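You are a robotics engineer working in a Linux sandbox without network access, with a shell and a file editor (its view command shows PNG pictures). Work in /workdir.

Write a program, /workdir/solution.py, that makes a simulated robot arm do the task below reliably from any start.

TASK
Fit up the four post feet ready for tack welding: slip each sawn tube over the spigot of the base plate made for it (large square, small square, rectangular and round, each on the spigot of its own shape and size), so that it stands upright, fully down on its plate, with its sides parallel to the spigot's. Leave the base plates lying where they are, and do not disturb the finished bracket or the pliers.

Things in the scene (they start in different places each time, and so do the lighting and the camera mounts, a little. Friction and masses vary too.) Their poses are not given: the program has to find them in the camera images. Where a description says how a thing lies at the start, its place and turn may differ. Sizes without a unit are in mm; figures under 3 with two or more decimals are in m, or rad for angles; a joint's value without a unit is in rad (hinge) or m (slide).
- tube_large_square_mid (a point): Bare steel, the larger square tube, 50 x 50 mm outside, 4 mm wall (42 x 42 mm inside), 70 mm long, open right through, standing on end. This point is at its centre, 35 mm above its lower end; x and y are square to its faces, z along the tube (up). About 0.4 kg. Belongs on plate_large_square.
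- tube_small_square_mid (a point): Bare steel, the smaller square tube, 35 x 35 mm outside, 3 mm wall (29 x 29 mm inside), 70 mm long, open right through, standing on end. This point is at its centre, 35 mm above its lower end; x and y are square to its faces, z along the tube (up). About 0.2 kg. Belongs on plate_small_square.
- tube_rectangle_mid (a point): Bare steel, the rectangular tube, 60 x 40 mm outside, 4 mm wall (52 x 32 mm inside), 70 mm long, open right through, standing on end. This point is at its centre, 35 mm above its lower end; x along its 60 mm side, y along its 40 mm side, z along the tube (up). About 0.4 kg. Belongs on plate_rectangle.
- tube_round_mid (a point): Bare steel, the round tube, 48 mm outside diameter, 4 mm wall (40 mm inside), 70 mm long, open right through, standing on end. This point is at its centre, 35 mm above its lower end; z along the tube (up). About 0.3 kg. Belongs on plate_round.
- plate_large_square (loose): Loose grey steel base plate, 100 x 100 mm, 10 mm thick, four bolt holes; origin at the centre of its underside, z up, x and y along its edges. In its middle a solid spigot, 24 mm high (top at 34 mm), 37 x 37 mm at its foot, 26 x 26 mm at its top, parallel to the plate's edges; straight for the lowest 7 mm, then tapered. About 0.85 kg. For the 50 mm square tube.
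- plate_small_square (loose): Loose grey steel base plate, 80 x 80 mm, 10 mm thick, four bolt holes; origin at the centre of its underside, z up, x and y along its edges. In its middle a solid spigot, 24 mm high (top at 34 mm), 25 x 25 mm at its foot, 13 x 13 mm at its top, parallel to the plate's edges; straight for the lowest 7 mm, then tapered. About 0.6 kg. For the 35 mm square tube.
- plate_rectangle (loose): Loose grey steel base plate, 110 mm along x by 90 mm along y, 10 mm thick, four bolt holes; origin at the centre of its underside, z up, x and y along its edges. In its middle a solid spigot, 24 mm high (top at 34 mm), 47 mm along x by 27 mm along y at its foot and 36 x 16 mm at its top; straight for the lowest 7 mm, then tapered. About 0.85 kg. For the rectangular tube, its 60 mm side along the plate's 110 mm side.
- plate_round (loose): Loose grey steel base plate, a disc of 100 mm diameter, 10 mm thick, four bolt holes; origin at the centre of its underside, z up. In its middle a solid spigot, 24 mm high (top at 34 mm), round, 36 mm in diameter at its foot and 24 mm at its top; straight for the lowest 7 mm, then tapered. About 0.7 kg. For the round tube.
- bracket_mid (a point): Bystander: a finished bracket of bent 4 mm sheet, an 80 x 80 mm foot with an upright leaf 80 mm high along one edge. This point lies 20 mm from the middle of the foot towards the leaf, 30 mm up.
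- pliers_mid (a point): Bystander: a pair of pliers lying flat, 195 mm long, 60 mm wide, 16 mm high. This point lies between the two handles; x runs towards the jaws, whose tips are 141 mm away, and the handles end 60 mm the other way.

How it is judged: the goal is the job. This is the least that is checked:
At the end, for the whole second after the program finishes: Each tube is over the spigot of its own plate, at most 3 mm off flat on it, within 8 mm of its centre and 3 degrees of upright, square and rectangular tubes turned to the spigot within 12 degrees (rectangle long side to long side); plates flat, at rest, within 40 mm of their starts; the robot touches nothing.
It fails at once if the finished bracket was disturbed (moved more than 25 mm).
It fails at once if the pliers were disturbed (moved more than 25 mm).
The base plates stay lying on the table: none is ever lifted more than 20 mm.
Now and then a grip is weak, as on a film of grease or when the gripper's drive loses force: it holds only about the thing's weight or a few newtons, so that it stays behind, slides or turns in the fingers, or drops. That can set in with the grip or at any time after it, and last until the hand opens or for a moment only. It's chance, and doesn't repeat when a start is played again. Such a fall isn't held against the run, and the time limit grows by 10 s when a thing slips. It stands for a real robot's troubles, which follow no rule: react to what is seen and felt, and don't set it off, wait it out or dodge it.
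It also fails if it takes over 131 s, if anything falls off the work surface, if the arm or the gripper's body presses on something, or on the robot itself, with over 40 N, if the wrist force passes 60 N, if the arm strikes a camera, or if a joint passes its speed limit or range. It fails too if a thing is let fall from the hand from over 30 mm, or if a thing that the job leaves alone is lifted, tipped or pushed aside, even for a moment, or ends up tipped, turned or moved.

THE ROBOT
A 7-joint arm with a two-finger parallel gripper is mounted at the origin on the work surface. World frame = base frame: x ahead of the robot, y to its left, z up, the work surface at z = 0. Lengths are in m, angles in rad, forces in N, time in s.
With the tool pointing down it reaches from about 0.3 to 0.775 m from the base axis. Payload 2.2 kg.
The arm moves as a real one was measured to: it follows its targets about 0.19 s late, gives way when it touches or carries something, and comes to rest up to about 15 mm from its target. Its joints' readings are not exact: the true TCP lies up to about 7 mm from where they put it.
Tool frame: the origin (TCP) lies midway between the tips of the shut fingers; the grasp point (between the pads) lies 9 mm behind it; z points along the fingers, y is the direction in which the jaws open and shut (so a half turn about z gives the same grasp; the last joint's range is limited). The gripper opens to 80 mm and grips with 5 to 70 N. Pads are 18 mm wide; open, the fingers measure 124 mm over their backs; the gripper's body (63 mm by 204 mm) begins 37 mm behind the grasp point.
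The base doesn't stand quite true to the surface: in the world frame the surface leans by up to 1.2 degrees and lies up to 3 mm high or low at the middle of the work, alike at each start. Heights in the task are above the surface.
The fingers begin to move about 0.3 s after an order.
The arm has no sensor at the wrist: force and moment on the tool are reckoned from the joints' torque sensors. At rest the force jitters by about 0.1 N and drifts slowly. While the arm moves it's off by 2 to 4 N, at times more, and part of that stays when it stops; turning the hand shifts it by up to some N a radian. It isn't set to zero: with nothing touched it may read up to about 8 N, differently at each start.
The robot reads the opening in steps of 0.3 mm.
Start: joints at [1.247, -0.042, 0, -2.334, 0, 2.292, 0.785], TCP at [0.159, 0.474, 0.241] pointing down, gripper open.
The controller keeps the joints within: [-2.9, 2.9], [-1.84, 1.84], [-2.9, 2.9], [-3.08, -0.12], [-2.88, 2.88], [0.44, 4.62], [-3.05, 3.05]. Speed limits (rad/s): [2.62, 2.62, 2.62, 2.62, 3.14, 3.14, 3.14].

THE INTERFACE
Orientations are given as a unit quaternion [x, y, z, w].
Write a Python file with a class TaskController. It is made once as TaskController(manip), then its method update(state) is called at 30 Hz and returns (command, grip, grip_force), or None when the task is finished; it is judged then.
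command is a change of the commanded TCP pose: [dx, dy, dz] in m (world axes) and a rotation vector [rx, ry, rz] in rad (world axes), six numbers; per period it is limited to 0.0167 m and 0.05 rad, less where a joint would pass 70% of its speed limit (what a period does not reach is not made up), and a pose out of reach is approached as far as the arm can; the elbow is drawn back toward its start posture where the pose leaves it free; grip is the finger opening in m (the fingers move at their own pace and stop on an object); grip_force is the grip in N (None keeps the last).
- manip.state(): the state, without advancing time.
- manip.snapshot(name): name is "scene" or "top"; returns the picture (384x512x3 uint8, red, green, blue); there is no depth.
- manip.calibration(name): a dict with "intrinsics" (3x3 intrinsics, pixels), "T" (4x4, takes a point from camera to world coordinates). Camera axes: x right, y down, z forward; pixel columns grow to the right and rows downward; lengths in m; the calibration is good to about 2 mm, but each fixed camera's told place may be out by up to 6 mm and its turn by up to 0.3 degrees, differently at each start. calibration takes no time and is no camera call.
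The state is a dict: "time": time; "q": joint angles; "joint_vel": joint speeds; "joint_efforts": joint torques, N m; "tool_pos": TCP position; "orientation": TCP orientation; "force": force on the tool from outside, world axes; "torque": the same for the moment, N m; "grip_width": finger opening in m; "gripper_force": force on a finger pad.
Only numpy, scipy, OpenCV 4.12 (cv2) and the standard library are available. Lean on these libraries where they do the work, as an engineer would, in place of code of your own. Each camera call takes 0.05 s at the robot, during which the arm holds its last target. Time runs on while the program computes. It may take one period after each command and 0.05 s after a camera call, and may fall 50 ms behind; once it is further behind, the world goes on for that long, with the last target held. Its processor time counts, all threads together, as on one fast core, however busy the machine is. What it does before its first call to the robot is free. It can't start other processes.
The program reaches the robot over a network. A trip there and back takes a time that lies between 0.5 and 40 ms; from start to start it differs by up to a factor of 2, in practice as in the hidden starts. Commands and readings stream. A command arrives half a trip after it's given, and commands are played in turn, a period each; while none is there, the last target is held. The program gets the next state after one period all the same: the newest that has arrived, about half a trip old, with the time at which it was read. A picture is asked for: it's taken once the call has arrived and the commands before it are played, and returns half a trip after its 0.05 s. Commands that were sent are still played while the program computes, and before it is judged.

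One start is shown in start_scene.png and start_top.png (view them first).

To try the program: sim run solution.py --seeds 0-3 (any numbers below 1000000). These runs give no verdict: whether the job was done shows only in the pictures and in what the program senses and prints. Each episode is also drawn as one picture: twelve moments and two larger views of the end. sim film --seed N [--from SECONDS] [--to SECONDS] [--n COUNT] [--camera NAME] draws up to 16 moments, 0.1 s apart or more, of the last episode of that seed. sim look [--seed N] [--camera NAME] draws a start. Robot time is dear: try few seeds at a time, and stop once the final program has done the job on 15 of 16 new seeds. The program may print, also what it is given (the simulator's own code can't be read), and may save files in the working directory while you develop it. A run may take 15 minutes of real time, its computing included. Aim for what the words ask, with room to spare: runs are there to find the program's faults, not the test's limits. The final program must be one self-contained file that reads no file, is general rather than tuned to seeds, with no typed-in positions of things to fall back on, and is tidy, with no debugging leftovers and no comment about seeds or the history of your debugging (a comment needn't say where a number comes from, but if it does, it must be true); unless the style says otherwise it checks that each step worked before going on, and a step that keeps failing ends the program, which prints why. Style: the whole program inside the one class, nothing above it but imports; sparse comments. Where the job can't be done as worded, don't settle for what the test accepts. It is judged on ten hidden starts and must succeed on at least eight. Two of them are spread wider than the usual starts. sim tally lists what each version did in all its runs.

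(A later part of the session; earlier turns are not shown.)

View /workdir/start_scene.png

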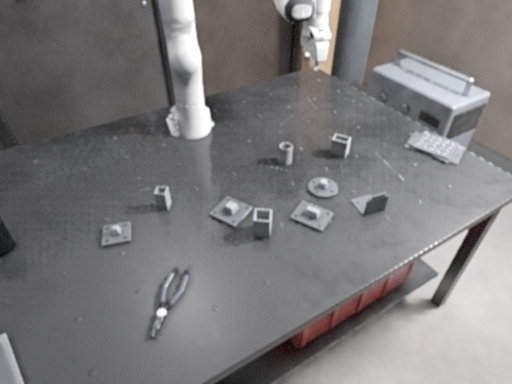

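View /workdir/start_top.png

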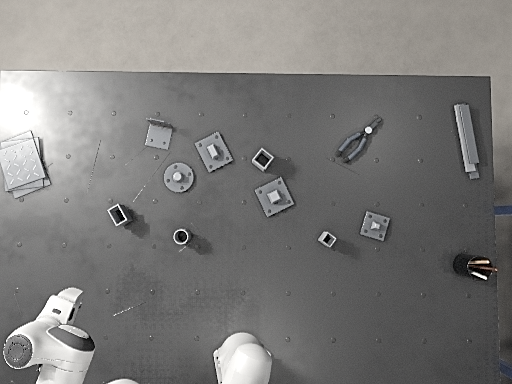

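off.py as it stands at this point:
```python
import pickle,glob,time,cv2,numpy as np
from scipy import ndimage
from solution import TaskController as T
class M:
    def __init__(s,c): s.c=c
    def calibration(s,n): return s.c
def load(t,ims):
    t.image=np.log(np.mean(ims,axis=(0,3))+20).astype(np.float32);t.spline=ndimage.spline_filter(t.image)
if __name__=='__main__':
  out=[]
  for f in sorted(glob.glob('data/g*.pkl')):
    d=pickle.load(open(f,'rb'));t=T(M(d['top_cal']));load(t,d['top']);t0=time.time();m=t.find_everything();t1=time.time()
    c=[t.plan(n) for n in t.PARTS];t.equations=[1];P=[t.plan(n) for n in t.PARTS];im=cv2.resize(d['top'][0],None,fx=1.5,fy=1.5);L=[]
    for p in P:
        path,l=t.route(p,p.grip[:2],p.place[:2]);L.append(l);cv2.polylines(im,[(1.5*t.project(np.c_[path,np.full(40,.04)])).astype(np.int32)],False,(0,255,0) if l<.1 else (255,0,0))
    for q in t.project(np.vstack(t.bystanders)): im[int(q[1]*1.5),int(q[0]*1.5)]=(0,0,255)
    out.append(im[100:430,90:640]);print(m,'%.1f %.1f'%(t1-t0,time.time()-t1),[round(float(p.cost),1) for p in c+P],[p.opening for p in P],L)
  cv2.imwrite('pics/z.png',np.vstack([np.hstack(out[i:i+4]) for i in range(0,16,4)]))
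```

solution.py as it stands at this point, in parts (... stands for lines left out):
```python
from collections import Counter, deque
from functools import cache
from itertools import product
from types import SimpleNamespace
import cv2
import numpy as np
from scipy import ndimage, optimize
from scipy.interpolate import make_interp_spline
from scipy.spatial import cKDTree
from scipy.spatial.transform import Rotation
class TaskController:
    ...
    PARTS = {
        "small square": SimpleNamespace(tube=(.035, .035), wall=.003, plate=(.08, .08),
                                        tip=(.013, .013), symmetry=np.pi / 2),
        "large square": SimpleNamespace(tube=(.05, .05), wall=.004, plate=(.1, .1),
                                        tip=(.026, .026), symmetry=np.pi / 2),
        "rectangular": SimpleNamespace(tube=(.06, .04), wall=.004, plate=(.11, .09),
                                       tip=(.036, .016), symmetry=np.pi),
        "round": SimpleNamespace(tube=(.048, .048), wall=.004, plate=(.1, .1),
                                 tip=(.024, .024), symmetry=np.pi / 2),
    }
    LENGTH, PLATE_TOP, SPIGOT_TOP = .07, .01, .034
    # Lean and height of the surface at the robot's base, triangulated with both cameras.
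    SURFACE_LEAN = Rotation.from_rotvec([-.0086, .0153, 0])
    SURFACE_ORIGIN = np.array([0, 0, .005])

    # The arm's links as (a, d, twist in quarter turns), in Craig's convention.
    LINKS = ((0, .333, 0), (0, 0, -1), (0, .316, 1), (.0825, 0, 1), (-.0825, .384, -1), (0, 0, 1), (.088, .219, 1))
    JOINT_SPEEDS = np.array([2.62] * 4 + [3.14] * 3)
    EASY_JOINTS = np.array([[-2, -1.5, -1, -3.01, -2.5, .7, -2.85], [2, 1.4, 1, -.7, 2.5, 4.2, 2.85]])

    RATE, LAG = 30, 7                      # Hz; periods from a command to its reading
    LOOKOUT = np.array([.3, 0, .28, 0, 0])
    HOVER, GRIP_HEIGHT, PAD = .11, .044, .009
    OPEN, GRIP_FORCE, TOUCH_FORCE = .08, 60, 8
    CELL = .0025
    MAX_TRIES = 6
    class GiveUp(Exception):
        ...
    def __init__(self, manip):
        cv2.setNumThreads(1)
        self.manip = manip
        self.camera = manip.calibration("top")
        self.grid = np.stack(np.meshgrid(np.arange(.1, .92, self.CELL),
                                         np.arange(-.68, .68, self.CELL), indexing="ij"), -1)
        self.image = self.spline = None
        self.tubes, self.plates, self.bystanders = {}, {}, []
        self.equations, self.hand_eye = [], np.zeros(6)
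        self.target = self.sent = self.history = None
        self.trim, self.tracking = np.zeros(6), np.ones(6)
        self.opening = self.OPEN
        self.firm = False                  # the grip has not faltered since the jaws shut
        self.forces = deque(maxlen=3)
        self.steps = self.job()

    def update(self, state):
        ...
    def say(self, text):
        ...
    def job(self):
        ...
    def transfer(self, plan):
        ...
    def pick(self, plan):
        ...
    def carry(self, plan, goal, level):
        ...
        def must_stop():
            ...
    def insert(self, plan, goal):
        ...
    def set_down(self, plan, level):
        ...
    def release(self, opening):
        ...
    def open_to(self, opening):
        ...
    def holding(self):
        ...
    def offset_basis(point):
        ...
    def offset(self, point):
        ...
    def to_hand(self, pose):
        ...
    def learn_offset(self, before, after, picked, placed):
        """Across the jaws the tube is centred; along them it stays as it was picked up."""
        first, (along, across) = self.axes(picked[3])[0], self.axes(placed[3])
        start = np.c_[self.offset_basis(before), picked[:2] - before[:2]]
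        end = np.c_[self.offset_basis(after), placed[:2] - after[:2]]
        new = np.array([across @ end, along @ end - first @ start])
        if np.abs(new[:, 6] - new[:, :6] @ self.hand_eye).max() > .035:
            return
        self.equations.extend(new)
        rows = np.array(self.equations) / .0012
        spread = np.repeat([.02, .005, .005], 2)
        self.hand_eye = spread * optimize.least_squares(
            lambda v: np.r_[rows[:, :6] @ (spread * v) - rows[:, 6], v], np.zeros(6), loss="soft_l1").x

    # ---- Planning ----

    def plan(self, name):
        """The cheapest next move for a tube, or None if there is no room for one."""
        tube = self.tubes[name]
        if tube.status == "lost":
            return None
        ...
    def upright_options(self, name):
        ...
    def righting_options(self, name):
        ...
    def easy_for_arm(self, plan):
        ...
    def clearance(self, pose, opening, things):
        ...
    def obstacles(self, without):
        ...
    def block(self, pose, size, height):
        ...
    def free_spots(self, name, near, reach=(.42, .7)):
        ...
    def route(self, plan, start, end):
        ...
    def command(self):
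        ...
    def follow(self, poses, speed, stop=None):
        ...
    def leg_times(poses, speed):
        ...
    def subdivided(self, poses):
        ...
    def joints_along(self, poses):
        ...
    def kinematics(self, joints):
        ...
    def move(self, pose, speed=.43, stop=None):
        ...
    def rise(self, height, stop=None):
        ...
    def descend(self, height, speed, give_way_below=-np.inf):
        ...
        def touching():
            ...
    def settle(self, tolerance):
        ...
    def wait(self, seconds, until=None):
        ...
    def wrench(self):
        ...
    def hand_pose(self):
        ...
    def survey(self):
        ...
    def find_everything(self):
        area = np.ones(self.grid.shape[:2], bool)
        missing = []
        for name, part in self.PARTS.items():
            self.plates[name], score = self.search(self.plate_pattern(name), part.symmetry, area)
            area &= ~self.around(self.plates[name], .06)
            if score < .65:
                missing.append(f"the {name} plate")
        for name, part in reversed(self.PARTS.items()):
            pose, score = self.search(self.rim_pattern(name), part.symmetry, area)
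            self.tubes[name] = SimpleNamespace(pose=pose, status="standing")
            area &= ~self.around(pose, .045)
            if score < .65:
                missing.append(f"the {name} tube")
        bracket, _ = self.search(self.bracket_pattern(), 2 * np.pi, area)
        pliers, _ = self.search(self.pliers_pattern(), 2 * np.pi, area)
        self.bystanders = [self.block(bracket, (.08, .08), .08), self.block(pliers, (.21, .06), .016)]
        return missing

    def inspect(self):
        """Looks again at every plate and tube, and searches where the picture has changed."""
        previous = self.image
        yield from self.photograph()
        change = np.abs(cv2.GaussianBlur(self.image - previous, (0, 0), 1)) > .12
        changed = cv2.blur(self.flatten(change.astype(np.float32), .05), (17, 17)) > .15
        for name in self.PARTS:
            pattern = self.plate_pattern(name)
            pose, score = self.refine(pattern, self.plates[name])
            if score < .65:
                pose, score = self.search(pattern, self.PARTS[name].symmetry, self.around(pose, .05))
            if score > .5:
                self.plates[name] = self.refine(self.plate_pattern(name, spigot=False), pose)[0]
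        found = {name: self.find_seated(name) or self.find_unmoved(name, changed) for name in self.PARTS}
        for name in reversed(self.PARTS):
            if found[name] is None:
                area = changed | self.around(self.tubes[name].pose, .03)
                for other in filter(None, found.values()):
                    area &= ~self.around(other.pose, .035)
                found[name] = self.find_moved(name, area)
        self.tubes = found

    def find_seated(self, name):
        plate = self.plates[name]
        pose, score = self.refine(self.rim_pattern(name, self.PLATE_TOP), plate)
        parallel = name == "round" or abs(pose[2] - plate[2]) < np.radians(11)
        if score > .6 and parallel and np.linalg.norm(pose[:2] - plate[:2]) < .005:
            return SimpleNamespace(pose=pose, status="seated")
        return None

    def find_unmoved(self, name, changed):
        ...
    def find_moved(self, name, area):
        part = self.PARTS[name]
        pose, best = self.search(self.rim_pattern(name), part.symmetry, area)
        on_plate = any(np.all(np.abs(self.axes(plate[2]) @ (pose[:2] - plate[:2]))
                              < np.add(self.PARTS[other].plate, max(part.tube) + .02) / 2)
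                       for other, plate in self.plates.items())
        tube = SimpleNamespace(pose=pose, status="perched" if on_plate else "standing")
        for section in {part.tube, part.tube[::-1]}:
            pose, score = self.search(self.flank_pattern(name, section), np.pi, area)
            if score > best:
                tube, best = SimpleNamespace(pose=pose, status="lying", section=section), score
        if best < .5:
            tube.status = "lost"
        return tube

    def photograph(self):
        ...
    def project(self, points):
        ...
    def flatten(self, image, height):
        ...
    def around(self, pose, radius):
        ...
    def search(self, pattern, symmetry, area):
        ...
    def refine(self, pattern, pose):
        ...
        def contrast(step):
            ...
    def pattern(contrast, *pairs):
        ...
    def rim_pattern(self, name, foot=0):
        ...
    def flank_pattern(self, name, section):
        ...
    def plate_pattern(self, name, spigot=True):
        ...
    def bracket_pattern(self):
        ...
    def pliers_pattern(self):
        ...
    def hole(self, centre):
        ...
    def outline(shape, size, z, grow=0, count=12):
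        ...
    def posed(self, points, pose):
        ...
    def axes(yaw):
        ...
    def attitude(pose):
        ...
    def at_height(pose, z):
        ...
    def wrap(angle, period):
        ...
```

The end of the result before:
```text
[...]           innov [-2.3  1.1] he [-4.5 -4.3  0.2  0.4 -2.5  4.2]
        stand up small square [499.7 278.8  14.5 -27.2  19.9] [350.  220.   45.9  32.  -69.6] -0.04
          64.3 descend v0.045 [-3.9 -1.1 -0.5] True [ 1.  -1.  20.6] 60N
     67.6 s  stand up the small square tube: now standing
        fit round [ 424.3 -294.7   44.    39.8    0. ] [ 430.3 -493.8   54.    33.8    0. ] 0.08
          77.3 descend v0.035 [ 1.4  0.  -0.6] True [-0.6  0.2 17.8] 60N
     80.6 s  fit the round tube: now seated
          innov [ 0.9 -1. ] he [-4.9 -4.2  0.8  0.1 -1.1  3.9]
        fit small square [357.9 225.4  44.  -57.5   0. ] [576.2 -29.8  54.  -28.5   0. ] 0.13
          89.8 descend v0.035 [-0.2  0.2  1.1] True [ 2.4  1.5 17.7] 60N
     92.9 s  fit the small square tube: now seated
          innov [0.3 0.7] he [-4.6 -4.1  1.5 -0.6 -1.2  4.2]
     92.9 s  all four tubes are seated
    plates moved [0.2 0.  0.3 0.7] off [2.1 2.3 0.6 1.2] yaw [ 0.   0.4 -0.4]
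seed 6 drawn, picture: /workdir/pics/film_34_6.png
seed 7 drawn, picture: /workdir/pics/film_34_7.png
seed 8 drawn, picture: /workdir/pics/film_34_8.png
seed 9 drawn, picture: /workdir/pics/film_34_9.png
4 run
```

```bash
cd /workdir; python3 - <<'E'
s=open('solution.py').read()
def R(a,b):
    global s
    assert s.count(a)==1,a
    s=s.replace(a,b)
R("    # The arm's links","""    # Camera-to-hand offset (x, y) and its slopes along x and y: usual value and spread.
    OFFSET_MEAN = np.array([0, 0, 0, 0, 0, .004])
    OFFSET_SPREAD = np.repeat([.02, .005, .005], 2)

    # The arm's links""")
R("self.hand_eye = [], np.zeros(6)","self.hand_eye = [], self.OFFSET_MEAN")
i=s.index("        spread = np.repeat");j=s.index("    # ---- Planning")
s=s[:i]+'''        self.hand_eye = optimize.least_squares(
            lambda v: np.r_[rows[:, :6] @ v - rows[:, 6], (v - self.OFFSET_MEAN) / self.OFFSET_SPREAD],
            self.OFFSET_MEAN, x_scale=self.OFFSET_SPREAD, loss="soft_l1").x

'''+s[j:]
open('solution.py','w').write(s)
import pickle,numpy as np
L=pickle.load(open('data/r84928.pkl','rb'))[0];v=[(np.abs(l[0]['joint_vel'])/([2.62]*4+[3.14]*3)).max() for l in L];i=np.argmax(v);print(L[i][0]['time'],L[i][4],L[i][0]['joint_vel'])
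E
cat > flt.txt <<'E'
    def survey(s):
        yield from Base.survey(s);s.n=0;s.mode={'91537':0}.get(str(s.id),s.id%2);print('mode',s.mode)
    def transfer(s,plan):
        s.n+=1
        print('   ',plan.aim,plan.name,plan.grip*[1e3,1e3,1e3,57,57],plan.place*[1e3,1e3,1e3,57,57],'%.2f'%plan.cost)
        return (yield from Base.transfer(s,plan))
    def pick(s,plan):
        if s.n==2:
            plan=SimpleNamespace(**vars(plan));plan.grip=plan.grip.copy();plan.grip[:2]+=.02*s.axes(plan.grip[3])[1]*(1 if s.mode else -1)
        return (yield from Base.pick(s,plan))
    def insert(s,plan,goal):
        goal=goal.copy()
        if s.n==3:
            goal[:2]+=.014*s.axes(goal[3])[1]
            if s.id!=45682:
                yield from s.move(s.at_height(goal,goal[2]+.038));yield from s.settle(.002);yield from s.descend(goal[2],.035);s.firm=False;return True
        return (yield from Base.insert(s,plan,goal))
E
cat solution.py wrap.txt flt.txt > devflt.py; sim run devflt.py --seeds 7-10
```

```text
28.3583 transfer/pick/move/follow [-1.40234708 -0.55995313  1.79103347  0.64983087 -0.14153014  0.42762532
  0.19922976]
seed 7: ran (69.42 s, 1.52 s of it while the program computed)
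  peaks (forces smoothed over 0.04 s; joint_speed as a share of its limit): {'wrist_N': 12.77, 'joint_speed': 0.59}
  printed:
    id 45682
    mode 0
        calibrate with small square [ 332.2 -272.6   44.   -22.7    0. ] [ 325.  -280.    44.    66.9    0. ] 0.24
          10.7 descend v0.045 [-1.   0.2  0.8] True [ 3.1 -1.2 16.3] 60N
     13.9 s  calibrate with the small square tube: now standing
          innov [-1.2 -1.9] he [ 0.8 -1.1 -0.   0.  -0.   4. ]
        fit round [527.3 319.   44.   10.3   0. ] [687.  179.5  54.    1.1   0. ] 0.03
          18.4 descend v0.070 [1.2 0.2 1.3] True [-1.   0.9 30.1] 1N
     18.4 s  a finger touched down beside the grip; shifting
          26.8 descend v0.035 [ 0.3  0.8 -1.1] True [-0.1  0.5 17.2] 60N
     30.1 s  fit the round tube: now seated
          innov [-0.1 -1.8] he [ 0.9 -1.1 -2.6 -0.4  2.   4.4]
        fit large square [ 408.5 -197.6   44.   -35.1    0. ] [444.4 147.2  54.  -12.9   0. ] 0.08
          39.3 descend v0.035 [-0.   0.5  0.3] True [ 1.3 -2.2 15.7] 60N
     42.1 s  fit the large square tube: now seated
          innov [3.6 1.4] he [ 2.8 -0.2 -1.2 -2.7  4.9  6.6]
        fit small square [ 327.9 -279.3   44.   -21.8    0. ] [ 501.9 -276.    54.   -36.6    0. ] 0.08
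          50.9 descend v0.035 [ 0.6 -0.3  1.2] True [ 1.7 -0.4 17.1] 60N
     54.0 s  fit the small square tube: now seated
          innov [0.7 0.4] he [ 3.2 -0.1 -0.3 -2.9  4.6  6.4]
        fit rectangular [ 608.5 -154.1   44.   -38.4    0. ] [331.1 304.6  54.  108.2   0. ] 0.39
          64.3 descend v0.035 [1.  0.9 0.1] True [ 1.2  1.8 14.2] 60N
     67.9 s  fit the rectangular tube: now seated
          innov [-0.2  1.5] he [ 3.   0.3 -0.9 -3.5  4.4  7.6]
     67.9 s  all four tubes are seated
    plates moved [0.3 5.7 0.3 0.3] off [1.4 3.2 2.1 2.4] yaw [-0.4 -0.6  0.9]
seed 8: ran (73.62 s, 2.98 s of it while the program computed)
  peaks (forces smoothed over 0.04 s; joint_speed as a share of its limit): {'wrist_N': 13.21, 'joint_speed': 0.57}
  printed:
    id 99232
    mode 0
        calibrate with small square [ 674.2 -226.2   44.   -58.8    0. ] [ 650.  -205.    44.    30.7    0. ] 0.24
          12.8 descend v0.045 [-1.4  0.3 -0.2] True [-1.2 -1.  15.7] 60N
     16.2 s  calibrate with the small square tube: now standing
          innov [-1.1  1. ] he [ 2.4  0.1  0.   0.  -0.   4. ]
        fit round [493.7  33.2  44.   10.1   0. ] [624.6 258.2  54.    3.4   0. ] 0.02
          19.6 descend v0.070 [-0.6  0.7 -0. ] True [ 1.8  0.4 29.9] 3N
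     19.6 s  a finger touched down beside the grip; shifting
          27.9 descend v0.035 [ 0.2 -0.3  2.1] True [ 0.3 -0.  17.4] 60N
     31.1 s  fit the round tube: now seated
          innov [ 0.2 -1.6] he [ 2.   0.2 -1.4 -0.3 -2.8  4.1]
        fit large square [448.5 423.7  44.  -39.2   0. ] [ 306.  -302.3   54.   -27.2    0. ] 0.08
     35.7 s  poor grip: 50 mm, 21 N
     36.8 s  poor grip: 50 mm, 47 N
          43.5 descend v0.035 [ 0.2 -1.2 -0.2] True [ 2.7 -2.  23.9] 60N
     46.2 s  fit the large square tube: now seated
        fit rectangular [ 513.1 -124.6   44.    34.     0. ] [ 609.2 -363.3   54.    52.9    0. ] 0.11
          55.5 descend v0.035 [ 0.8 -0.6  0.3] True [ 1.2  0.1 18.3] 60N
     58.9 s  fit the rectangular tube: now seated
          innov [ 1.4 -1.6] he [ 2.3  0.4 -3.4 -1.1  0.1  4.5]
        fit small square [ 647.9 -205.6   44.    33.2    0. ] [378.3 258.9  54.   21.4   0. ] 0.07
          69.1 descend v0.035 [ 0.2  0.7 -0.8] True [ 1.   0.9 13.6] 60N
     72.0 s  fit the small square tube: now seated
          innov [ 1.8 -1.2] he [ 1.4  0.9 -1.4 -2.9 -1.7  4.9]
     72.0 s  all four tubes are seated
    plates moved [0.5 0.4 0.5 0.2] off [2.6 3.3 3.8 2.1] yaw [ 1.5 -0.4 -1.4]
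seed 9: ran (69.47 s, 1.85 s of it while the program computed)
  peaks (forces smoothed over 0.04 s; joint_speed as a share of its limit): {'wrist_N': 15.98, 'joint_speed': 0.57}
  printed:
    id 84928
    mode 0
        calibrate with small square [493.3 273.7  44.  -24.4   0. ] [500.  270.   44.   65.2   0. ] 0.24
          11.8 descend v0.045 [-1.2 -1.4  4.8] True [ 2.3  0.3 16. ] 60N
     15.0 s  calibrate with the small square tube: now standing
          innov [ 2.7 -3.2] he [-4.9 -4.2 -0.   0.  -0.1  3.9]
        fit round [ 424.3 -294.7   44.    -5.     0. ] [ 430.3 -493.8   54.   -11.     0. ] 0.02
          18.6 descend v0.070 [-1.5  0.1 -0.1] True [ 2.2 -0.5 30.5] 3N
     18.6 s  a finger touched down beside the grip; shifting
          27.0 descend v0.035 [ 0.9 -0.4  0.3] True [-0.2 -1.  17.7] 60N
     30.4 s  fit the round tube: now seated
          innov [-0.9 -4.4] he [-6.6 -4.2 -0.2  0.   6.3  3.8]
        fit rectangular [391.5 399.   44.   32.    0. ] [641.6 176.8  54.   18.4   0. ] 0.07
          39.4 descend v0.035 [-0.5  1.3  0.8] True [ 2.5  0.2 25.3] 60N
     42.4 s  fit the rectangular tube: now seated
        fit large square [425.  172.5  44.  -33.9   0. ] [ 460.2 -167.    54.    -5.6    0. ] 0.08
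     46.5 s  poor grip: 50 mm, 37 N
          52.5 descend v0.035 [-0.5 -1.1  0.7] True [ 3.  -0.5 17.1] 60N
     55.2 s  fit the large square tube: now seated
          innov [-0.3  3.4] he [-4.5 -4.4  0.1 -0.3 -0.2  5.4]
        fit small square [506.5 272.3  44.  -24.8   0. ] [576.2 -29.8  54.  -28.5   0. ] 0.05
          64.9 descend v0.035 [0.2 0.5 0.6] True [ 1.9  0.  16.6] 60N
     67.9 s  fit the small square tube: now seated
          innov [ 0.8 -0. ] he [-4.1 -4.2  0.2  0.4 -0.2  5.7]
     67.9 s  all four tubes are seated
    plates moved [0.1 0.  0.3 2.3] off [2.  0.3 2.4 2.4] yaw [-1.5 -1.2 -0.2]
seed 10: ran (72.63 s, 1.78 s of it while the program computed)
  peaks (forces smoothed over 0.04 s; joint_speed as a share of its limit): {'wrist_N': 14.21, 'joint_speed': 0.58}
  printed:
    id 50271
    mode 1
        calibrate with small square [463.5  52.   44.  -18.3   0. ] [475.   45.   44.   71.2   0. ] 0.24
          11.6 descend v0.045 [-1.4 -0.7  3.5] True [ 3.2  0.3 16.1] 60N
     14.9 s  calibrate with the small square tube: now standing
          innov [-3.6 -4.3] he [ 3.2 -1.7 -0.   0.   0.   4. ]
        fit round [466.7 238.1  44.  -11.2   0. ] [ 483.  -129.1   54.   -11.1    0. ] 0.02
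          18.3 descend v0.070 [-1.5  0.7 -0.3] True [ 0.8 -0.3 30. ] 3N
     18.3 s  a finger touched down beside the grip; shifting
          27.3 descend v0.035 [-0.5  0.2 -0.4] True [ 1.  -0.2 16.4] 60N
     30.1 s  fit the round tube: now seated
          innov [-1.2 -1. ] he [ 2.5 -2.3 -0.  -0.1  2.2  4.7]
        fit large square [590.1 261.5  44.   68.1   0. ] [ 377.2 -293.8   54.    43.6    0. ] 0.14
     34.7 s  poor grip: 50 mm, 31 N
          41.1 descend v0.035 [-0.8 -0.4 -1.9] True [ 2.2 -1.1 19.9] 53N
     43.8 s  fit the large square tube: now seated
        fit rectangular [ 691.9 -161.4   44.     2.9    0. ] [475.7 412.4  54.   58.2   0. ] 0.15
          54.7 descend v0.035 [ 0.7 -0.3 -0.2] True [ 1.   1.  14.7] 60N
     58.0 s  fit the rectangular tube: now seated
          innov [ 1.  -2.1] he [ 2.3 -2.6  1.3  0.   0.1  3.2]
        fit small square [476.3  50.3  44.  -18.2   0. ] [ 621.2 -330.5   54.    -3.9    0. ] 0.04
          67.7 descend v0.035 [0.8 0.2 1.6] True [ 2.2 -0.7 18.8] 60N
     71.1 s  fit the small square tube: now seated
          innov [-1.5  0.1] he [ 2.3 -2.9  1.8 -1.3  0.1  4.5]
     71.1 s  all four tubes are seated
    plates moved [0.5 0.1 0.4 0.2] off [2.  2.  4.  2.4] yaw [-0.6  0.1  0.2]
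seed 7 drawn, picture: /workdir/pics/film_38_7.png
seed 8 drawn, picture: /workdir/pics/film_38_8.png
seed 9 drawn, picture: /workdir/pics/film_38_9.png
seed 10 drawn, picture: /workdir/pics/film_38_10.png
4 run
```

```bash
cd /workdir; sim film --seed 8 --from 43.2 --to 45 --n 12; cat > crop.py <<'E'
import sys
from off import *
rows=[]
for f in sys.argv[1:]:
    L,ims,c=pickle.load(open(f'data/r{f}.pkl','rb'));t=T(M(c));im,_,pl=ims[-1];g=(np.exp(im)-20).clip(0,255).astype(np.uint8);t.image=im;t.spline=ndimage.spline_filter(im);r=[]
    for n,p in pl.items():
        u,v=t.project(np.r_[p[:2],.04]).astype(int);r.append(cv2.resize(g[v-26:v+26,u-26:u+26],None,fx=6,fy=6,interpolation=cv2.INTER_CUBIC));print(f,n,'%.2f %.2f'%(t.refine(t.rim_pattern(n,.01),p)[1],t.refine(t.plate_pattern(n),p)[1]))
    rows.append(np.hstack(r))
cv2.imwrite('pics/z.png',np.vstack(rows))
E
python3 crop.py 99232 84928 50271
```

View /workdir/pics/z.png

View /workdir/pics/film_38_8.png

```text
picture: /workdir/pics/part_1_8.png
99232 small square 0.90 0.73
99232 large square 0.89 0.68
99232 rectangular 0.88 0.77
99232 round 0.96 0.80
84928 small square 0.93 0.64
84928 large square 0.85 0.78
84928 rectangular 0.98 0.74
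84928 round 0.92 0.69
50271 small square 0.89 0.66
50271 large square 0.83 0.74
50271 rectangular 0.98 0.81
50271 round 0.90 0.67
```

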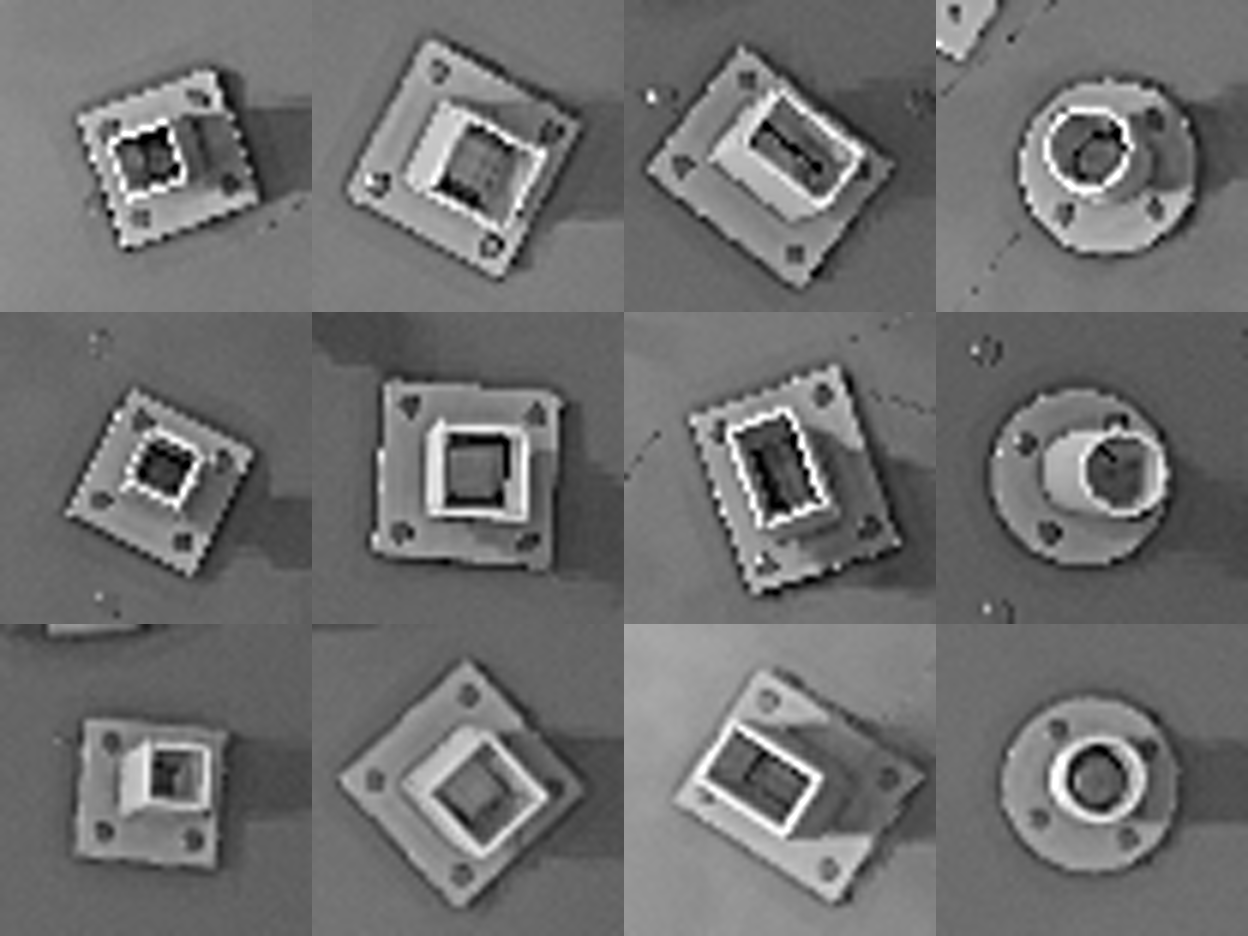

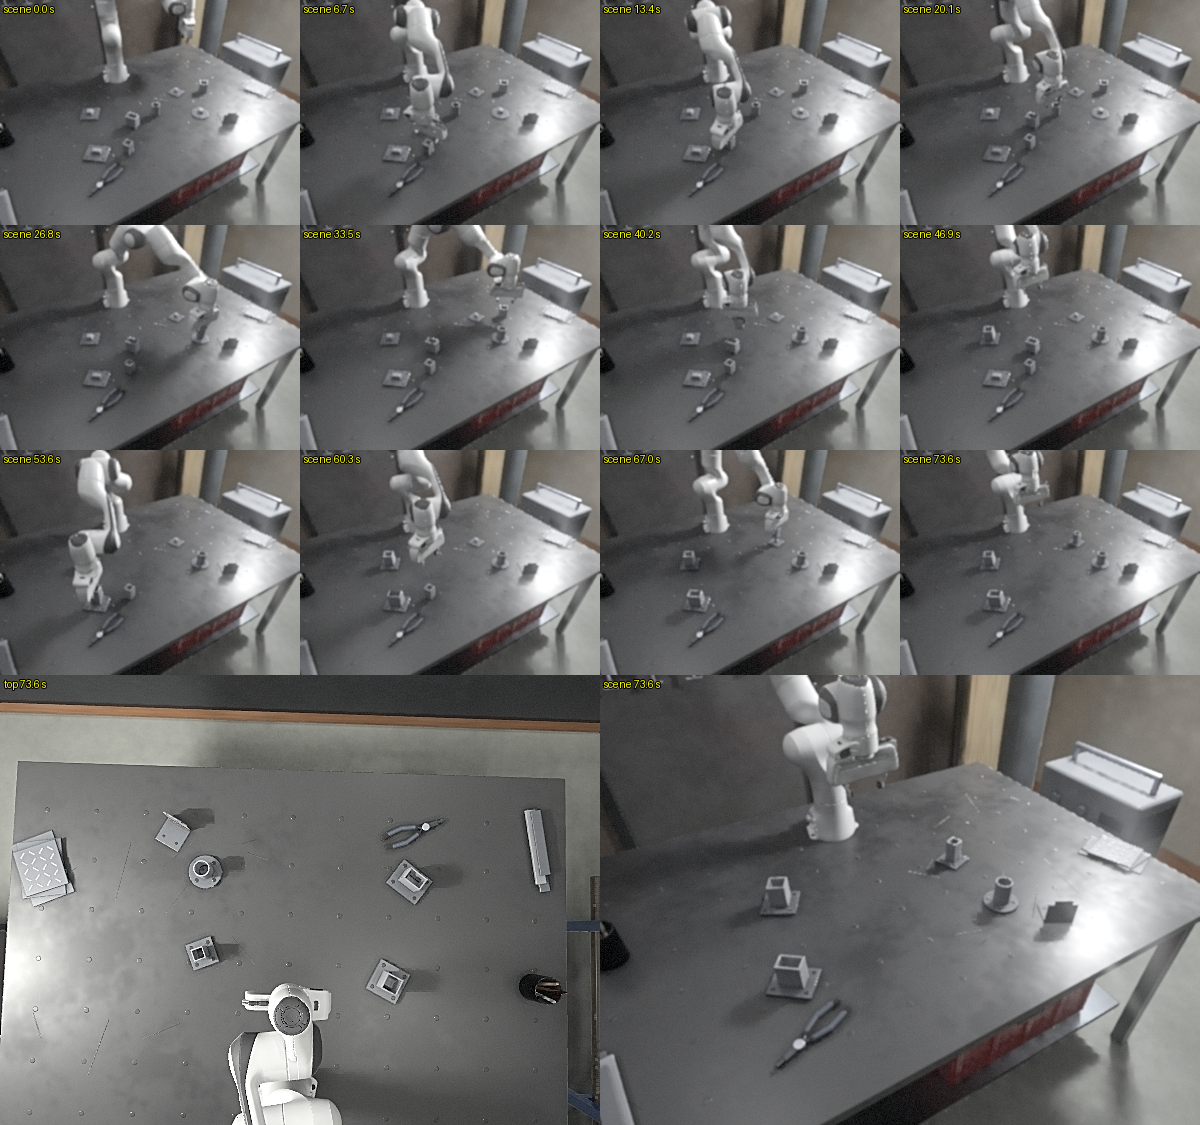

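```bash
cd /workdir; python3 - <<'E'
s=open('solution.py').read()
def R(a,b):
    global s
    assert s.count(a)==1,a
    s=s.replace(a,b)
R("            pattern = self.plate_pattern(name)\n","            pattern = self.plate_pattern(name, spigot=False)\n")
R("self.refine(self.plate_pattern(name, spigot=False), pose)[0]","pose")
R("plate[:2]) < .005","plate[:2]) < .0058")
open('solution.py','w').write(s)
E
sed -i 's/goal\[:2\]+=.014\*s.axes(goal\[3\])\[1\]/goal[:2]+=(.019 if s.id in(45682,99232) else .028)*s.axes(goal[3])[int(s.id==45682)]/; s/if s.n==2:/if s.n==-2:/' flt.txt; cat solution.py wrap.txt flt.txt > devflt.py; sim run devflt.py --seeds 7-10 | grep -v innov
```

```text
seed 7: ran (87.95 s, 1.48 s of it while the program computed)
  peaks (forces smoothed over 0.04 s; joint_speed as a share of its limit): {'wrist_N': 11.62, 'joint_speed': 0.59}
  printed:
    id 45682
    mode 0
        calibrate with small square [ 332.2 -272.6   44.   -22.7    0. ] [ 325.  -280.    44.    66.9    0. ] 0.24
          10.5 descend v0.045 [-1.   0.2  0.8] True [ 2.8 -0.9 16.3] 60N
     13.8 s  calibrate with the small square tube: now standing
        fit round [527.2 319.   44.    9.6   0. ] [687.  179.5  54.    1.1   0. ] 0.02
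          24.4 descend v0.035 [0.8 1.1 0.6] True [ 1.5  0.3 17.1] 60N
     27.7 s  fit the round tube: now seated
        fit large square [ 408.5 -197.6   44.   -35.1    0. ] [444.4 147.2  54.  -12.9   0. ] 0.08
          36.3 descend v0.035 [-0.2  0.  -0. ] True [ 3.6  0.2 39.3] 60N
          38.7 descend v0.035 [-0.1 -0.3 -1. ] True [-0.1 -0.2 39.6] 60N
          41.8 descend v0.035 [-1.  -0.6  0.1] True [ 0.  -0.1 39. ] 60N
     42.0 s  the tube will not go down; setting it aside for a new grip
          45.7 descend v0.045 [-4.2 -0.8  0. ] True [ 0.8 -0.  15.2] 60N
     48.7 s  fit the large square tube: now standing
        fit large square [494.7 268.1  44.  -12.4   0. ] [444.4 147.1  54.  -12.9   0. ] 0.02
          57.7 descend v0.035 [0.  0.5 1.1] True [ 1.8  2.1 15.5] 60N
     60.4 s  fit the large square tube: now seated
        fit small square [ 327.8 -278.8   44.   -22.     0. ] [ 502.  -276.1   54.   -36.6    0. ] 0.08
          69.1 descend v0.035 [ 0.6 -0.2  1.2] True [ 1.7 -0.4 17.1] 60N
     72.2 s  fit the small square tube: now seated
        fit rectangular [ 608.5 -154.1   44.   -38.5    0. ] [331.1 304.7  54.  108.3   0. ] 0.39
          82.8 descend v0.035 [ 0.4  1.1 -0. ] True [ 2.2  2.5 14.3] 60N
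     86.5 s  fit the rectangular tube: now seated
     86.5 s  all four tubes are seated
    plates moved [0.3 0.2 0.2 0.3] off [1.4 2.3 2.1 2.5] yaw [-0.6 -0.7  0.9]
seed 8: ran (126.12 s, 5.3 s of it while the program computed)
  peaks (forces smoothed over 0.04 s; joint_speed as a share of its limit): {'wrist_N': 11.79, 'joint_speed': 0.69}
  printed:
    id 99232
    mode 0
        calibrate with small square [ 674.2 -226.2   44.   -58.9    0. ] [ 650.  -205.    44.    30.7    0. ] 0.24
          13.5 descend v0.045 [-1.4  0.3 -0.2] True [-0.5 -1.1 15.7] 60N
     16.9 s  calibrate with the small square tube: now standing
        fit round [493.8  33.2  44.   10.6   0. ] [624.6 258.3  54.    3.4   0. ] 0.02
          26.8 descend v0.035 [ 1.  -0.5 -1.1] True [ 2.   0.7 17.4] 60N
     30.0 s  fit the round tube: now seated
        fit large square [448.5 423.6  44.  -39.2   0. ] [ 306.  -302.4   54.   -27.2    0. ] 0.08
          40.0 descend v0.035 [ 0.5 -1.4 -0.5] True [ 2.1 -1.4 24.1] 60N
     42.7 s  fit the large square tube: now lying
        fit rectangular [ 513.1 -124.6   44.    34.     0. ] [ 609.2 -363.3   54.    52.9    0. ] 0.11
          52.3 descend v0.035 [ 0.8 -0.7  0.3] True [ 1.6 -0.3 18.3] 60N
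     55.8 s  fit the rectangular tube: now seated
        fit small square [ 648.3 -206.    44.    31.6    0. ] [378.3 258.9  54.   21.4   0. ] 0.06
          66.0 descend v0.035 [ 0.2  0.6 -0.8] True [ 1.   0.9 13.6] 60N
     69.0 s  fit the small square tube: now seated
        clear large square [ 394.6 -350.5   21.   -28.3    0. ] [ 425.  -355.    21.   -39.7    0. ] 2.11
          78.2 descend v0.045 [-2.7  0.2 -4.7] True [-0.6  0.9 13.2] 60N
     81.5 s  clear the large square tube: now lying
        clear large square [221.  -79.6  21.  -80.3   0. ] [ 500.  -155.    21.   -17.1    0. ] 2.49
     87.4 s  the hand does not reach its target
     89.2 s  clear the large square tube: now lying
        clear large square [222.8 -91.2  21.  -84.1   0. ] [ 500.  -155.    21.   -17.1    0. ] 2.49
     96.3 s  poor grip: 0 mm, 0 N
    100.0 s  clear the large square tube: now lying
        clear large square [215.4 -92.7  21.  -84.3   0. ] [ 500.  -155.    21.   -17.1    0. ] 2.50
    108.7 s  poor grip: 0 mm, 0 N
    112.6 s  clear the large square tube: now lying
        clear large square [219.8 -89.4  21.  -84.1   0. ] [ 500.  -155.    21.   -17.1    0. ] 2.49
    120.7 s  poor grip: 0 mm, 0 N
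    124.5 s  clear the large square tube: now lying
    124.5 s  giving up: no try or no clear grip left for the large square tube (lying, 6 tries)
    plates moved [0.7 0.1 0.5 0.3] off [  2.4 231.7   3.7   2.8] yaw [  0.7 -32.9  -0.9]
seed 9: ran (104.59 s, 2.88 s of it while the program computed)
  peaks (forces smoothed over 0.04 s; joint_speed as a share of its limit): {'wrist_N': 14.37, 'joint_speed': 0.57}
  printed:
    id 84928
    mode 0
        calibrate with small square [493.3 273.7  44.  -24.4   0. ] [500.  270.   44.   65.2   0. ] 0.24
          11.8 descend v0.045 [-1.2 -1.4  4.8] True [ 2.3  0.3 16. ] 60N
     15.0 s  calibrate with the small square tube: now standing
        fit round [ 424.3 -294.7   44.    -5.7    0. ] [ 430.2 -493.8   54.   -10.9    0. ] 0.02
          24.4 descend v0.035 [1.4 0.1 0.5] True [ 1.5 -1.2 20.4] 60N
     27.8 s  fit the round tube: now seated
        fit rectangular [391.5 399.   44.   32.    0. ] [641.5 176.7  54.   18.3   0. ] 0.07
          37.8 descend v0.035 [ 0.2  1.  -1.7] True [ 0.9  0.3 25.1] 60N
     40.9 s  fit the rectangular tube: now perched
        fit large square [425.  172.5  44.  -33.9   0. ] [ 460.2 -167.    54.    -5.6    0. ] 0.08
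          50.2 descend v0.035 [-0.5 -1.   0.8] True [ 2.2 -0.4 17. ] 60N
     53.0 s  fit the large square tube: now seated
        fit small square [506.6 272.3  44.  -24.4   0. ] [576.2 -29.7  54.  -28.5   0. ] 0.05
     57.5 s  poor grip: 35 mm, 12 N
          63.7 descend v0.035 [-0.2 -0.1  0.7] True [ 1.7  0.3 16.7] 60N
     66.8 s  fit the small square tube: now seated
        clear rectangular [691.2 194.3  56.  -72.6   0. ] [575.  295.   44.  -72.6   0. ] 0.79
          70.3 descend v0.070 [-0.5 -0.7  0.9] True [-0.4  0.2 21.6] 1N
     70.3 s  a finger touched down beside the grip; shifting
     74.7 s  poor grip: 4 mm, 60 N
     78.2 s  clear the rectangular tube: now perched
        clear rectangular [720.7 201.2  56.  -72.9   0. ] [575.  295.   44.  -72.9   0. ] 0.75
          87.6 descend v0.045 [-2.2 -3.9  1.2] True [ 2.6  1.6 26.9] 56N
     90.6 s  clear the rectangular tube: now standing
        fit rectangular [574.7 293.4  44.   16.2   0. ] [641.5 176.7  54.   18.3   0. ] 0.03
          99.9 descend v0.035 [ 0.4 -0.1  1. ] True [ 1.9  0.7 16.3] 60N
    103.1 s  fit the rectangular tube: now seated
    103.1 s  all four tubes are seated
    plates moved [0.1 0.  0.2 0.7] off [1.8 1.3 2.3 2.2] yaw [-0.4 -1.6 -1. ]
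seed 10: ran (109.89 s, 3.59 s of it while the program computed)
  peaks (forces smoothed over 0.04 s; joint_speed as a share of its limit): {'wrist_N': 14.35, 'joint_speed': 0.58}
  printed:
    id 50271
    mode 1
        calibrate with small square [463.5  52.   44.  -18.3   0. ] [475.   45.   44.   71.2   0. ] 0.24
          12.5 descend v0.045 [-1.4 -0.7  3.5] True [ 4.1  0.3 16.2] 60N
     15.8 s  calibrate with the small square tube: now standing
        fit round [466.7 238.1  44.  -10.9   0. ] [ 483.  -129.1   54.   -10.9    0. ] 0.02
          26.2 descend v0.035 [-0.4 -0.2 -0.5] True [ 3.  -0.7 16.5] 60N
     29.0 s  fit the round tube: now seated
        fit large square [590.1 261.5  44.   68.1   0. ] [ 377.2 -293.7   54.    43.7    0. ] 0.14
          39.0 descend v0.035 [ 1.  -0.7  0.1] True [ 2.1 -1.9 23.5] 60N
     41.7 s  fit the large square tube: now lying
        fit rectangular [ 691.9 -161.4   44.     2.9    0. ] [475.7 412.3  54.   58.2   0. ] 0.15
          52.4 descend v0.035 [ 0.7 -0.3 -0.2] True [ 0.9  1.  14.7] 60N
     55.8 s  fit the rectangular tube: now seated
        fit small square [477.   50.3  44.  -18.3   0. ] [ 621.3 -330.5   54.    -3.9    0. ] 0.04
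          65.2 descend v0.035 [ 1.  -0.1  1.5] True [ 1.2 -0.1 18.8] 60N
     68.6 s  fit the small square tube: now seated
        clear large square [ 457.5 -219.3   21.    45.7    0. ] [ 625.  -105.    21.    -9.5    0. ] 2.45
          78.4 descend v0.045 [-2.4 -1.5 -2.5] True [ 3.9 -0.1 11.7] 60N
     81.7 s  clear the large square tube: now lying
        stand up large square [ 616.7 -103.1   22.6   -9.7   34.2] [425.   20.   43.9   2.7 -55.3] -0.34
          92.4 descend v0.045 [-4.6 -0.1 -2. ] True [-1.1  0.7 25.8] 60N
     95.5 s  stand up the large square tube: now standing
        fit large square [436.2  23.4  44.    1.8   0. ] [ 377.1 -293.7   54.    43.8    0. ] 0.11
          105.5 descend v0.035 [ 1.9  0.2 -0.4] True [-0.2 -0.1 17.2] 60N
    108.4 s  fit the large square tube: now seated
    108.4 s  all four tubes are seated
    plates moved [0.3 0.2 0.4 0.2] off [2.3 0.5 2.6 2.3] yaw [-0.4  0.7 -0.2]
seed 7 drawn, picture: /workdir/pics/film_42_7.png
seed 8 drawn, picture: /workdir/pics/film_42_8.png
seed 9 drawn, picture: /workdir/pics/film_42_9.png
seed 10 drawn, picture: /workdir/pics/film_42_10.png
4 run
```

```bash
cd /workdir; python3 - <<'E'
s=open('solution.py').read()
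def R(a,b):
    global s
    assert s.count(a)==1,a
    s=s.replace(a,b)
R("        self.image = self.spline = None\n","""        x, y = np.moveaxis(self.grid, -1, 0)
        self.in_view = (np.hypot(x, y) > .33) & ((x > .33) | (np.abs(y) > .17))   # not behind the parked arm
        self.image = self.spline = None
""")
R("area = np.ones(self.grid.shape[:2], bool)","area = self.in_view.copy()")
R("area = changed | self.around(self.tubes[name].pose, .03)","area = self.in_view & (changed | self.around(self.tubes[name].pose, .06))")
R("            tube.status = \"lost\"\n","            return SimpleNamespace(pose=self.tubes[name].pose, status=\"lost\")\n")
open('solution.py','w').write(s)
E
cat > re.py.txt <<'E'
from off import *
out=[]
for f in('99232','84928','50271'):
    L,ims,c=pickle.load(open(f'data/r{f}.pkl','rb'));t=T(M(c));S=t.search
    def srch(*a):
        r=S(*a);print('     ',np.round(r[0],2),'%.2f'%r[1]);return r
    t.search=srch
    for k in range(1,min(len(ims),8)):
        t.image=ims[k-1][0];t.tubes,t.plates=dict(ims[k][1]),dict(ims[k][2])
        def ph():
            t.image=ims[k][0];t.spline=ndimage.spline_filter(t.image);yield
        t.photograph=ph;list(t.inspect());print(f,k,[v.status for v in t.tubes.values()])
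        if k in(3,6):
            g=cv2.resize((np.exp(t.image)-20).clip(0,255).astype(np.uint8),None,fx=3,fy=3,interpolation=cv2.INTER_CUBIC);g=np.dstack([g]*3)
            for v in t.tubes.values(): cv2.circle(g,tuple((3*t.project(np.r_[v.pose[:2],.06])+1).astype(int).tolist()),3,(0,0,255),-1)
            out.append(g[300:830,300:1200])
cv2.imwrite('pics/z.png',np.vstack([np.hstack(out[i:i+2]) for i in(0,2,4)]))
E
python3 - < re.py.txt
```

View /workdir/pics/z.png

```text
      [0.45 0.42 0.9 ] 0.73
      [0.46 0.41 0.81] 0.34
      [0.42 0.39 0.92] 0.21
99232 1 ['standing', 'standing', 'standing', 'standing']
      [ 0.65 -0.21  0.56] 0.92
      [ 0.64 -0.2   2.14] 0.41
99232 2 ['standing', 'standing', 'standing', 'standing']
99232 3 ['standing', 'standing', 'standing', 'seated']
      [ 0.4  -0.35  1.07] 0.34
      [ 0.39 -0.35  2.64] 0.76
99232 4 ['standing', 'lying', 'standing', 'seated']
99232 5 ['standing', 'lying', 'seated', 'seated']
99232 6 ['seated', 'lying', 'seated', 'seated']
      [ 0.43 -0.36  0.87] 0.33
      [ 0.43 -0.36  0.89] 0.57
99232 7 ['seated', 'lying', 'seated', 'seated']
      [0.51 0.27 1.13] 0.98
      [0.44 0.23 1.22] 0.45
84928 1 ['standing', 'standing', 'standing', 'standing']
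84928 2 ['standing', 'standing', 'standing', 'seated']
      [0.69 0.19 0.3 ] 0.73
      [0.61 0.15 1.87] 0.60
      [0.62 0.16 1.9 ] 0.52
84928 3 ['standing', 'standing', 'perched', 'seated']
84928 4 ['standing', 'seated', 'perched', 'seated']
84928 5 ['seated', 'seated', 'perched', 'seated']
      [0.72 0.2  0.29] 0.72
      [0.61 0.15 1.9 ] 0.53
      [0.62 0.16 1.89] 0.64
84928 6 ['seated', 'seated', 'perched', 'seated']
      [0.57 0.29 0.28] 0.99
      [0.67 0.17 1.9 ] 0.58
      [0.66 0.17 0.34] 0.62
84928 7 ['seated', 'seated', 'standing', 'seated']
      [0.48 0.05 1.25] 0.99
      [0.43 0.07 2.8 ] 0.25
50271 1 ['standing', 'standing', 'standing', 'standing']
50271 2 ['standing', 'standing', 'standing', 'seated']
      [ 0.45 -0.22  0.8 ] 0.40
      [ 0.46 -0.22  0.8 ] 0.97
50271 3 ['standing', 'lying', 'standing', 'seated']
50271 4 ['standing', 'lying', 'seated', 'seated']
50271 5 ['seated', 'lying', 'seated', 'seated']
      [ 0.61 -0.1   1.41] 0.45
      [ 0.63 -0.1   2.97] 0.93
50271 6 ['seated', 'lying', 'seated', 'seated']
      [0.44 0.02 0.03] 0.99
      [0.41 0.02 0.03] 0.30
50271 7 ['seated', 'standing', 'seated', 'seated']
```

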